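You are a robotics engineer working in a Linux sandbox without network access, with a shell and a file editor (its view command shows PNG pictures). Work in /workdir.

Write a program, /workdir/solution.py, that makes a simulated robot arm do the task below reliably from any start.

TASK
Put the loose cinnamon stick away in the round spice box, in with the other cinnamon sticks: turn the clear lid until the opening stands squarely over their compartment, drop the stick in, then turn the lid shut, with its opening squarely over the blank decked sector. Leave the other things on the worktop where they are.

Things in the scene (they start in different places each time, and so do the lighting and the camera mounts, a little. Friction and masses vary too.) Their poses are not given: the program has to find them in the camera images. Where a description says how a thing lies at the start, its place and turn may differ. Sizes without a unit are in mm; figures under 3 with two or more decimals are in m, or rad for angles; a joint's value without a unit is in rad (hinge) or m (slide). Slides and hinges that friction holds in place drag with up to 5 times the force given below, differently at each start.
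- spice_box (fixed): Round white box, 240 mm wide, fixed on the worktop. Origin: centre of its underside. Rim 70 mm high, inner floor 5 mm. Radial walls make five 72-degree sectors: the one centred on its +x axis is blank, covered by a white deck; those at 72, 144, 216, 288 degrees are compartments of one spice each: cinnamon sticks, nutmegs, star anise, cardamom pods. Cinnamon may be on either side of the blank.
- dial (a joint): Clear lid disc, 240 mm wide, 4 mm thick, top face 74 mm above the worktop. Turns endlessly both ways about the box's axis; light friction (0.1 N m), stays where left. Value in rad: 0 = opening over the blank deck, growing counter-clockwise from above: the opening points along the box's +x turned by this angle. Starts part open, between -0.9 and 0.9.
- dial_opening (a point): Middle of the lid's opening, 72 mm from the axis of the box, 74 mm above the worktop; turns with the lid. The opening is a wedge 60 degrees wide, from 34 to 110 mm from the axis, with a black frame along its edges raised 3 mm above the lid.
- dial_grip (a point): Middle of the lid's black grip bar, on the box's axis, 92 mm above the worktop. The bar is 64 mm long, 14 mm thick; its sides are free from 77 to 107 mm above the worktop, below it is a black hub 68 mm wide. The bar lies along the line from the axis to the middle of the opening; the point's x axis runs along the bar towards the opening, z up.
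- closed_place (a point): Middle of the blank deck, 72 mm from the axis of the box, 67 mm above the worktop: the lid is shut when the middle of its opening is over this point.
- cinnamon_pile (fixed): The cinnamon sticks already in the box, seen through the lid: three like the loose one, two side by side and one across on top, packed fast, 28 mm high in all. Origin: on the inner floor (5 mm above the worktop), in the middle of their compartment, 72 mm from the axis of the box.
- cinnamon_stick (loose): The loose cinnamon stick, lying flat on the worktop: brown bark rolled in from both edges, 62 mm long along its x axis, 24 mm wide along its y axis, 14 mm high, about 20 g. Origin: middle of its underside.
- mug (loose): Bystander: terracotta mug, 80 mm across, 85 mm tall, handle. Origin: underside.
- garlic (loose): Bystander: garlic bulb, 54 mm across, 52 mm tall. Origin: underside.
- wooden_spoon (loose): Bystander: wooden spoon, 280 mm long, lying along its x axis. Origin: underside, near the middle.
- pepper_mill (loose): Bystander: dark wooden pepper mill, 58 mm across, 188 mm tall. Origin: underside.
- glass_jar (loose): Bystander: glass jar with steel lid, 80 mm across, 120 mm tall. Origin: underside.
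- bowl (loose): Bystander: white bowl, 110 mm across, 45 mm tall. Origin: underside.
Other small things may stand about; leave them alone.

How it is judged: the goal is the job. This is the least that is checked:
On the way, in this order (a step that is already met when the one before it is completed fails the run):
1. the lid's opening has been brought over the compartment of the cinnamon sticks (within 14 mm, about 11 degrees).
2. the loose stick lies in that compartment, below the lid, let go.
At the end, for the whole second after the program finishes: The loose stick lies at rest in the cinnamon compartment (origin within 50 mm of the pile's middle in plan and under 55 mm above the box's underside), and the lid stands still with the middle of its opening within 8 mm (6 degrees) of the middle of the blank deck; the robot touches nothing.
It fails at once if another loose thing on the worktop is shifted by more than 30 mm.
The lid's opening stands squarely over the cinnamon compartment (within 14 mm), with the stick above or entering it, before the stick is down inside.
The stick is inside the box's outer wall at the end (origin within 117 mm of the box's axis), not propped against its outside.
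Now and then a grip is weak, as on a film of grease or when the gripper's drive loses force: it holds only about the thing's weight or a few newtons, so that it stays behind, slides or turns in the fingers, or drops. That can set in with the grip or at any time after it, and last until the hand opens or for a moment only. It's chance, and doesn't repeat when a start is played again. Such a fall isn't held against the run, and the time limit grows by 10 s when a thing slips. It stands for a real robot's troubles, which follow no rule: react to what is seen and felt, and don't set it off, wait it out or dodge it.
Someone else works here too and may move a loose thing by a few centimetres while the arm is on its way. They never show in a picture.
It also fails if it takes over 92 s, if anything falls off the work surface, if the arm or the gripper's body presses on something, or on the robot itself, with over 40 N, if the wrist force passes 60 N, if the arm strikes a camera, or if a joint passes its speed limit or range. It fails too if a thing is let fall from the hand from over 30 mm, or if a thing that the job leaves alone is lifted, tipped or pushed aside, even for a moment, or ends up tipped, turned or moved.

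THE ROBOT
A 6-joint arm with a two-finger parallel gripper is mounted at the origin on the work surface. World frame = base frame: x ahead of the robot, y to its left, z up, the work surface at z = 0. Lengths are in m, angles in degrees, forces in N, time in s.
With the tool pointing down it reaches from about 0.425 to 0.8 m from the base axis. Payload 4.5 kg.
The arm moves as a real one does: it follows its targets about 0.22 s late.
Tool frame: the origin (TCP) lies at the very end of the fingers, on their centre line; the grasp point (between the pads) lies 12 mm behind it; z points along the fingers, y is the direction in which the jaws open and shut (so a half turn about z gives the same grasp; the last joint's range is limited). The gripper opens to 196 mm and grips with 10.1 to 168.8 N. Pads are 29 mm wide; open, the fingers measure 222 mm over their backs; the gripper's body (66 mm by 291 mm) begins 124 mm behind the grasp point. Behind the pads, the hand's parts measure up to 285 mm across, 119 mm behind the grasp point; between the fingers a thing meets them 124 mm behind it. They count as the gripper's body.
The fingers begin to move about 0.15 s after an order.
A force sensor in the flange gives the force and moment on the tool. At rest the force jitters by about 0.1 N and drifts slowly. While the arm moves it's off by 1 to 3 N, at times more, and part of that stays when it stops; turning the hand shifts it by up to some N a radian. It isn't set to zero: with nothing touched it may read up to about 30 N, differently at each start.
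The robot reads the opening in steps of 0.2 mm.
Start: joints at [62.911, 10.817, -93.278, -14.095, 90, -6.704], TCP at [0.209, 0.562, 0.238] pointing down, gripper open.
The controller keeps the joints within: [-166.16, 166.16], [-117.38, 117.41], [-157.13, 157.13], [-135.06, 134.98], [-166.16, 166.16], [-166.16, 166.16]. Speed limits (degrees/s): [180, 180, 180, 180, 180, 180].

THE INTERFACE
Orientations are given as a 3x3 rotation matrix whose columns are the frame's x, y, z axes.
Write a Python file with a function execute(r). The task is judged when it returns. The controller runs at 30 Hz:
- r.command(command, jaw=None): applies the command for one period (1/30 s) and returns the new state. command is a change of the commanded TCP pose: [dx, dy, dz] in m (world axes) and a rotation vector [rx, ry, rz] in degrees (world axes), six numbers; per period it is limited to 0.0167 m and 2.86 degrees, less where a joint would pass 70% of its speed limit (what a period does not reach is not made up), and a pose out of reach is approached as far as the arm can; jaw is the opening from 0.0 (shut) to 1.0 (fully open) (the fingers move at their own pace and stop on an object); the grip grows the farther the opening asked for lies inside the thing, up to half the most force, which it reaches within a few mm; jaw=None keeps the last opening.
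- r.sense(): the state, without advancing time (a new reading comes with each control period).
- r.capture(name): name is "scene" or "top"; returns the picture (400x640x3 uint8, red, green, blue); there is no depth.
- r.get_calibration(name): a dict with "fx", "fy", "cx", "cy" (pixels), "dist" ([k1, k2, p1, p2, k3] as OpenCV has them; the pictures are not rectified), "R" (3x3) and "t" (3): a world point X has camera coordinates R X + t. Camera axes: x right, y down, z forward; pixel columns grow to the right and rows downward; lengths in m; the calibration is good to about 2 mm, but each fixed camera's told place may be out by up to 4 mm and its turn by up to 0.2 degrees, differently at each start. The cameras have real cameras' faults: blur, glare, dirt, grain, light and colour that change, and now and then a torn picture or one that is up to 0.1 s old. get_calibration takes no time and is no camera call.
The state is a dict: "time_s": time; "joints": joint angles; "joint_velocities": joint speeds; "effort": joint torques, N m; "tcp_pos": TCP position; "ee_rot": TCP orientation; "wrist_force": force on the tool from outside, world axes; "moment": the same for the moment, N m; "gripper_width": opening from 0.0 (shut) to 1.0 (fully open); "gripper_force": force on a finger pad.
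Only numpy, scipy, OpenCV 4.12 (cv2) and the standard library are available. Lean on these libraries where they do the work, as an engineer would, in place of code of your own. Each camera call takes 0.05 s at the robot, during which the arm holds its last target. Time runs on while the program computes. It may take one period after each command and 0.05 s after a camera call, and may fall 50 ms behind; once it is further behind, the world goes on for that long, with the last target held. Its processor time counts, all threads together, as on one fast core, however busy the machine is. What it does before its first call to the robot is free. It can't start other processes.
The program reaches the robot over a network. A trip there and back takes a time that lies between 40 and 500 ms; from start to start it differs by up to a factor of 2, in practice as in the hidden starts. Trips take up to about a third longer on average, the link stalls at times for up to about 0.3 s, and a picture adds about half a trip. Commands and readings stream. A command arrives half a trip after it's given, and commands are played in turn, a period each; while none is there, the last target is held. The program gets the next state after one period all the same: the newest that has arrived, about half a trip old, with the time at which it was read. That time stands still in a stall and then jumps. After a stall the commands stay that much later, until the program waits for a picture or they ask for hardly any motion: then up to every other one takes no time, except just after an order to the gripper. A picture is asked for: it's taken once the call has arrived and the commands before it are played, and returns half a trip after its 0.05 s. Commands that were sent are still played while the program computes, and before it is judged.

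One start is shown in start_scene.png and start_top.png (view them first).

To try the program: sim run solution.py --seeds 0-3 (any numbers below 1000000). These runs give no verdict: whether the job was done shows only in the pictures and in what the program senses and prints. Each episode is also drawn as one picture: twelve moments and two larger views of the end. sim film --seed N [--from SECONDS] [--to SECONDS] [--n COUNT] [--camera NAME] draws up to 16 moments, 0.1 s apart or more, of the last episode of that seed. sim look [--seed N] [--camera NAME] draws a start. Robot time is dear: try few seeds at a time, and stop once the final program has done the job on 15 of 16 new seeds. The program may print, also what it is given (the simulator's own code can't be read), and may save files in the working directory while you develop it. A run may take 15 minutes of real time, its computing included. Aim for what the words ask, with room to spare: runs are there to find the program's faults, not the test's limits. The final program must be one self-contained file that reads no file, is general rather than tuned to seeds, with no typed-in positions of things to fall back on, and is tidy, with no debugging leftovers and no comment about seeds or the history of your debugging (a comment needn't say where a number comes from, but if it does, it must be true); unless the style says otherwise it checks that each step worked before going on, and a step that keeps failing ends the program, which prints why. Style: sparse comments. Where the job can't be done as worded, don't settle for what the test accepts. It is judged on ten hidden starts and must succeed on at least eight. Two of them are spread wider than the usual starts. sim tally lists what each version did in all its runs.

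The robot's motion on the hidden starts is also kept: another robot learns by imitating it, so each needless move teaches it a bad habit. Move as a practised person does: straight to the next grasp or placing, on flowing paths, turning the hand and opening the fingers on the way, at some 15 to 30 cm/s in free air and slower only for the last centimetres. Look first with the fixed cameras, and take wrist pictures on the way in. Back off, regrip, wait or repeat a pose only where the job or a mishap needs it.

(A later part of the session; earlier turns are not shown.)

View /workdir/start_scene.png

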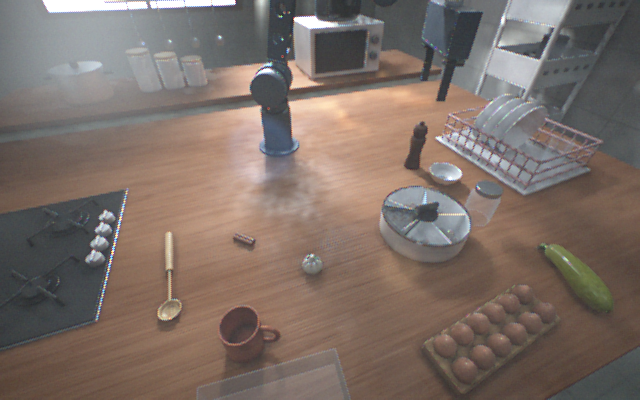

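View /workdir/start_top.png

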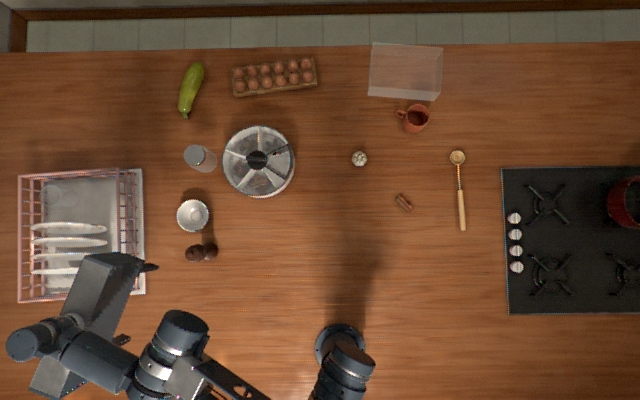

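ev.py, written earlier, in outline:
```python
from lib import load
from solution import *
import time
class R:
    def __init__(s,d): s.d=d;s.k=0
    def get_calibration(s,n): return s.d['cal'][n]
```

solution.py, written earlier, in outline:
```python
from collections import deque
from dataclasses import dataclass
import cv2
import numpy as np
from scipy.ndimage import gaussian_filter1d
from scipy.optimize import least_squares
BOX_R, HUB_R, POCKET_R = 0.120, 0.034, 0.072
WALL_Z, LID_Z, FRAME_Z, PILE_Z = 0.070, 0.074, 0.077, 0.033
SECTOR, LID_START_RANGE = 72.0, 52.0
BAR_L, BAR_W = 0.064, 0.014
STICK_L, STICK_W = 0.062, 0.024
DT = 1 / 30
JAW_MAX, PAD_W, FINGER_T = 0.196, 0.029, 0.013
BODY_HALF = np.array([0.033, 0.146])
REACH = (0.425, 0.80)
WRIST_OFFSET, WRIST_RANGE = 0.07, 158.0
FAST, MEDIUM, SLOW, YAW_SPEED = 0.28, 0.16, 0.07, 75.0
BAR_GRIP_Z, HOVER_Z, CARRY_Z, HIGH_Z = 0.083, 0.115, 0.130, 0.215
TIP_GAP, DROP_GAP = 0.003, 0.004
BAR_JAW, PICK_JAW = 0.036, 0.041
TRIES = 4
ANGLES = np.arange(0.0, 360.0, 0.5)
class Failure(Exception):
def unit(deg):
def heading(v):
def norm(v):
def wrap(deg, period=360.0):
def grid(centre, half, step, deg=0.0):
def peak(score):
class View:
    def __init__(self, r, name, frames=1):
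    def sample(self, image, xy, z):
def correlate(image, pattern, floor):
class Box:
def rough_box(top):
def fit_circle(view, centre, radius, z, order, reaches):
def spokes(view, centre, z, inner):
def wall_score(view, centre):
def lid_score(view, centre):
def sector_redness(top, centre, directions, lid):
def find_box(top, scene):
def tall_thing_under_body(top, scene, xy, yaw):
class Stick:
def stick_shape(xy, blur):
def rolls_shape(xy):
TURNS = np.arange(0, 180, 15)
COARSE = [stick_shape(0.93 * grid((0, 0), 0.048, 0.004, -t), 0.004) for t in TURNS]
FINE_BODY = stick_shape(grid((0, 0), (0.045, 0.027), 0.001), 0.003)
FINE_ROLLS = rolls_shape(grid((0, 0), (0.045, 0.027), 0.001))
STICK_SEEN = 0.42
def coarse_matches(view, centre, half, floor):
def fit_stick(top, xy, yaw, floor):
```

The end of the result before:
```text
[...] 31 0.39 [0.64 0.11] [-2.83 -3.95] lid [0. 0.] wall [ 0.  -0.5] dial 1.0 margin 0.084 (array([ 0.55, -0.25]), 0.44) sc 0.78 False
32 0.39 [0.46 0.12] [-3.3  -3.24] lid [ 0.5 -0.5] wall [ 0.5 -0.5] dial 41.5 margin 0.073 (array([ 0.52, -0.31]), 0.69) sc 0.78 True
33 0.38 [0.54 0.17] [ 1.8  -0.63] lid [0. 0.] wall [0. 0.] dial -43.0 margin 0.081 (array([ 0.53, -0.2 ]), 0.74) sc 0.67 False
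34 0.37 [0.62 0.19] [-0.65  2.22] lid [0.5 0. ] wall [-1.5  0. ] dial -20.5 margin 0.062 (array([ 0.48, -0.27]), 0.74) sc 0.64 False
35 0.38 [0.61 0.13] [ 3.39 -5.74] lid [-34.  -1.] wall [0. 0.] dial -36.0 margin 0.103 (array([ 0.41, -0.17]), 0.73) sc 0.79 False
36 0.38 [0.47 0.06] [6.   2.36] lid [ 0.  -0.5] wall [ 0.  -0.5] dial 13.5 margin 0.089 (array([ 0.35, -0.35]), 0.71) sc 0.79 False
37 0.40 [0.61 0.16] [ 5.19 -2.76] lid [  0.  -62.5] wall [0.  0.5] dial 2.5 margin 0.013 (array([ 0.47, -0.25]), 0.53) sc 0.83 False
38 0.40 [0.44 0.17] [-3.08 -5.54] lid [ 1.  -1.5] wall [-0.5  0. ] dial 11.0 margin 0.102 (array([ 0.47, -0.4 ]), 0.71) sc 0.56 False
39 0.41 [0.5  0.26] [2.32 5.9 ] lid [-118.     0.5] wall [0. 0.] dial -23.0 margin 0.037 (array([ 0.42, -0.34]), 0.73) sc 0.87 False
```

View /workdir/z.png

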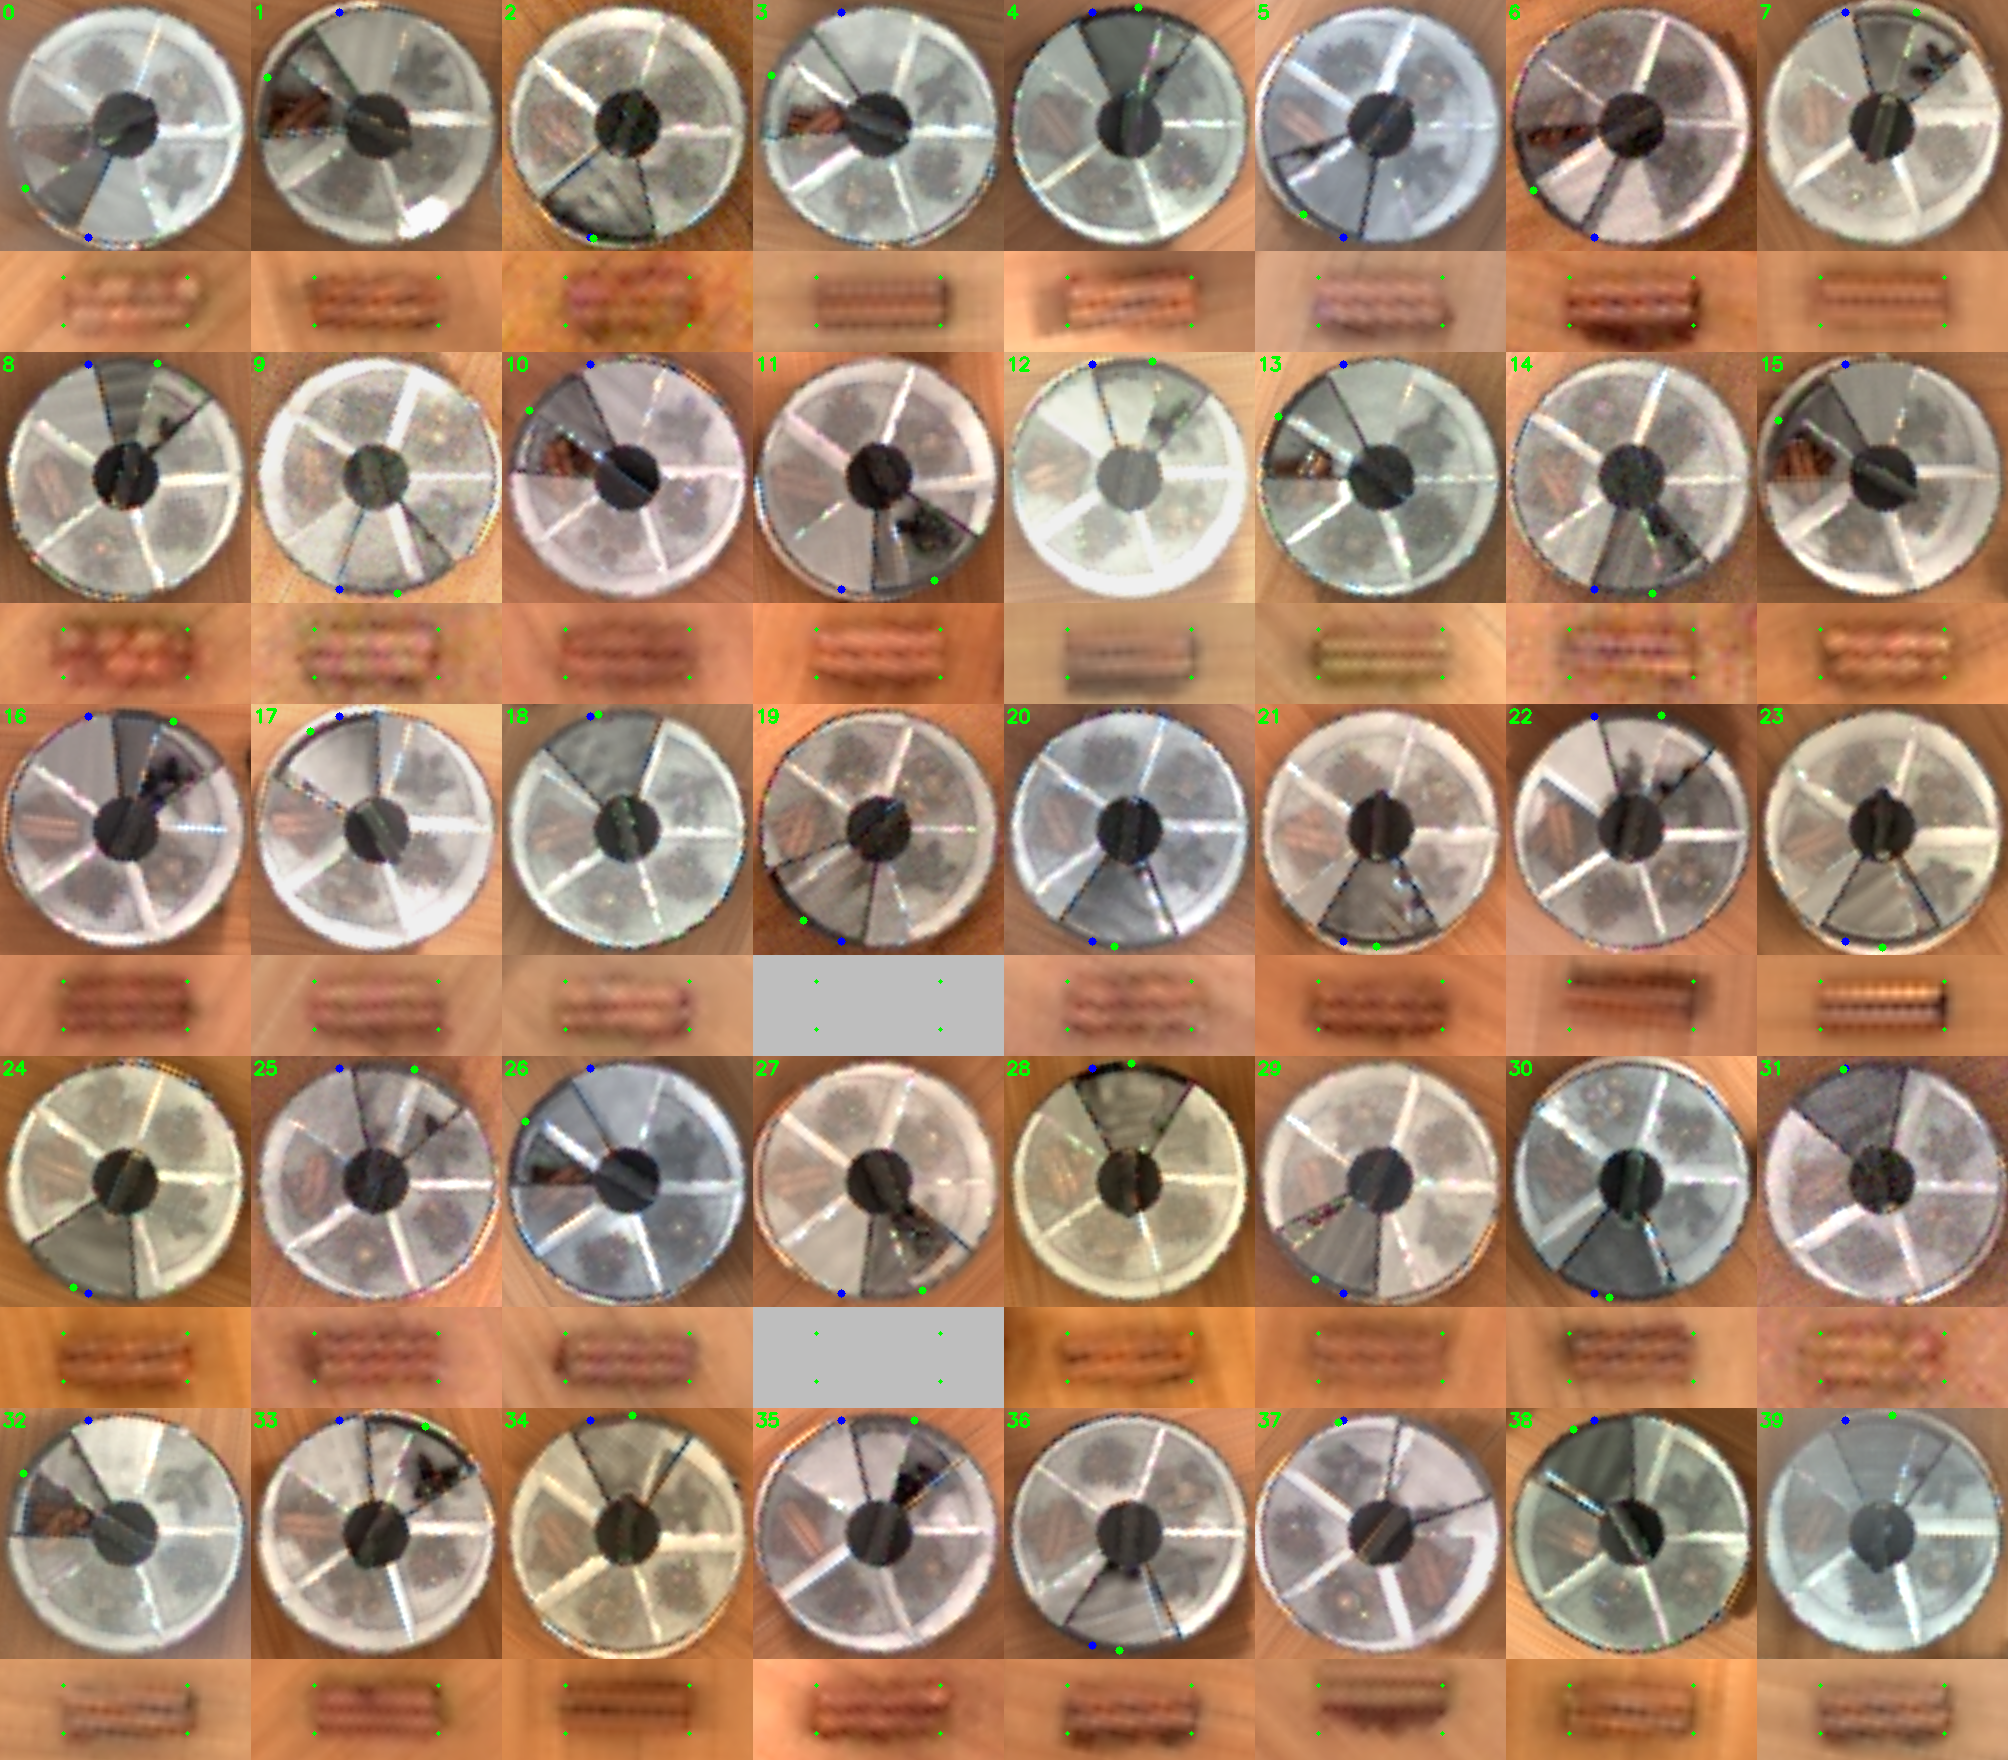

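```bash
cd /workdir; cat > v6.py <<'E'
from ev import *
D=load();o=[]
for i in(19,27,37,21,28,22):
    r=R(D[i]);T,S=View(r,'top',3),View(r,'scene',2)
    row=[]
    for V in (T,S):
        a=V.sample(V.rgb,grid((.54,-.22),.22,.001,180),.008);row.append(np.uint8(np.clip(a/np.median(a[...,0])*170,0,255))[...,::-1])
    o.append(np.hstack(row))
cv2.imwrite('z.png',np.vstack([np.hstack(o[i:i+2]) for i in(0,2,4)]))
import solution
def mk(wm,arc,inner,cl,mn):
  def lid_score(view, centre):
    a, b, c = spokes(view, centre, FRAME_Z - 0.001, inner)
    lo=np.minimum(a,c)
    right = np.roll(np.clip(wm*lo+(1-wm)*(0.7 * a + 0.3 * c) - b, -0.1, cl).mean(1), 61)
    left = np.roll(np.clip(wm*lo+(1-wm)*(0.3 * a + 0.7 * c) - b, -0.1, cl).mean(1), -61)
    rim=np.log(view.sample(view.grey,centre+unit(ANGLES)[:,None]*np.array([.110,.112,.114])[:,None],FRAME_Z)+15).mean(1)
    from scipy.ndimage import uniform_filter1d as U
    rim=U(np.clip(np.median(rim)-rim,-.1,.5),120,mode='wrap')
    return gaussian_filter1d(right + left + mn * np.minimum(right, left)+arc*rim, 1.5, mode="wrap")
  return lid_score
V=[]
for i,d in enumerate(D):
    r=R(d);T,S=View(r,'top',3),View(r,'scene',1);b=find_box(T,S)
    V.append((T,S,b,b.lid-(62.5 if i==37 else 0)))
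far=lambda t:np.abs(wrap(ANGLES-t))>8
for p in [(0,0,.052,.3,2),(.5,0,.046,.4,1),(.5,1,.046,.4,1),(.5,2,.046,.4,1),(.8,1,.046,.4,1),(.8,1,.046,.3,0),(.5,1,.046,.3,0),(.5,1,.052,.3,1),(.3,1.5,.046,.4,1)]:
    f=mk(*p);M=[]
    for T,S,b,t in V:
        a,c=f(T,b.in_top),f(S,b.in_scene)
        M.append([x[~far(t)].max()-x[far(t)].max() for x in(a,c,a+c)]+[abs(wrap(ANGLES[(a+c).argmax()]-t))])
    M=np.array(M);print(p,np.sort(M,0)[:3,:3].T.ravel(),M[:,3].max())
E
python3 v6.py
```

View /workdir/z.png

```text
(0, 0, 0.052, 0.3, 2) [-0.17 -0.16 -0.07 -0.03 -0.01  0.05 -0.22  0.12  0.13] 62.5
(0.5, 0, 0.046, 0.4, 1) [-0.14 -0.07 -0.05 -0.03 -0.03  0.07  0.08  0.08  0.09] 1.0
(0.5, 1, 0.046, 0.4, 1) [ 0.12  0.16  0.17 -0.04  0.07  0.12  0.38  0.41  0.41] 1.0
(0.5, 2, 0.046, 0.4, 1) [ 0.13  0.21  0.24 -0.17 -0.01  0.15  0.48  0.51  0.51] 1.0
(0.8, 1, 0.046, 0.4, 1) [ 0.09  0.1   0.12 -0.04  0.07  0.07  0.27  0.33  0.34] 1.0
(0.8, 1, 0.046, 0.3, 0) [ 0.13  0.13  0.14 -0.07  0.04  0.07  0.21  0.28  0.33] 1.0
(0.5, 1, 0.046, 0.3, 0) [ 0.13  0.18  0.19 -0.07  0.04  0.1   0.27  0.31  0.35] 1.0
(0.5, 1, 0.052, 0.3, 1) [ 0.08  0.08  0.14 -0.04  0.07  0.14  0.33  0.36  0.4 ] 1.0
(0.3, 1.5, 0.046, 0.4, 1) [ 0.16  0.23  0.27 -0.1   0.04  0.15  0.48  0.53  0.54] 1.0
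```

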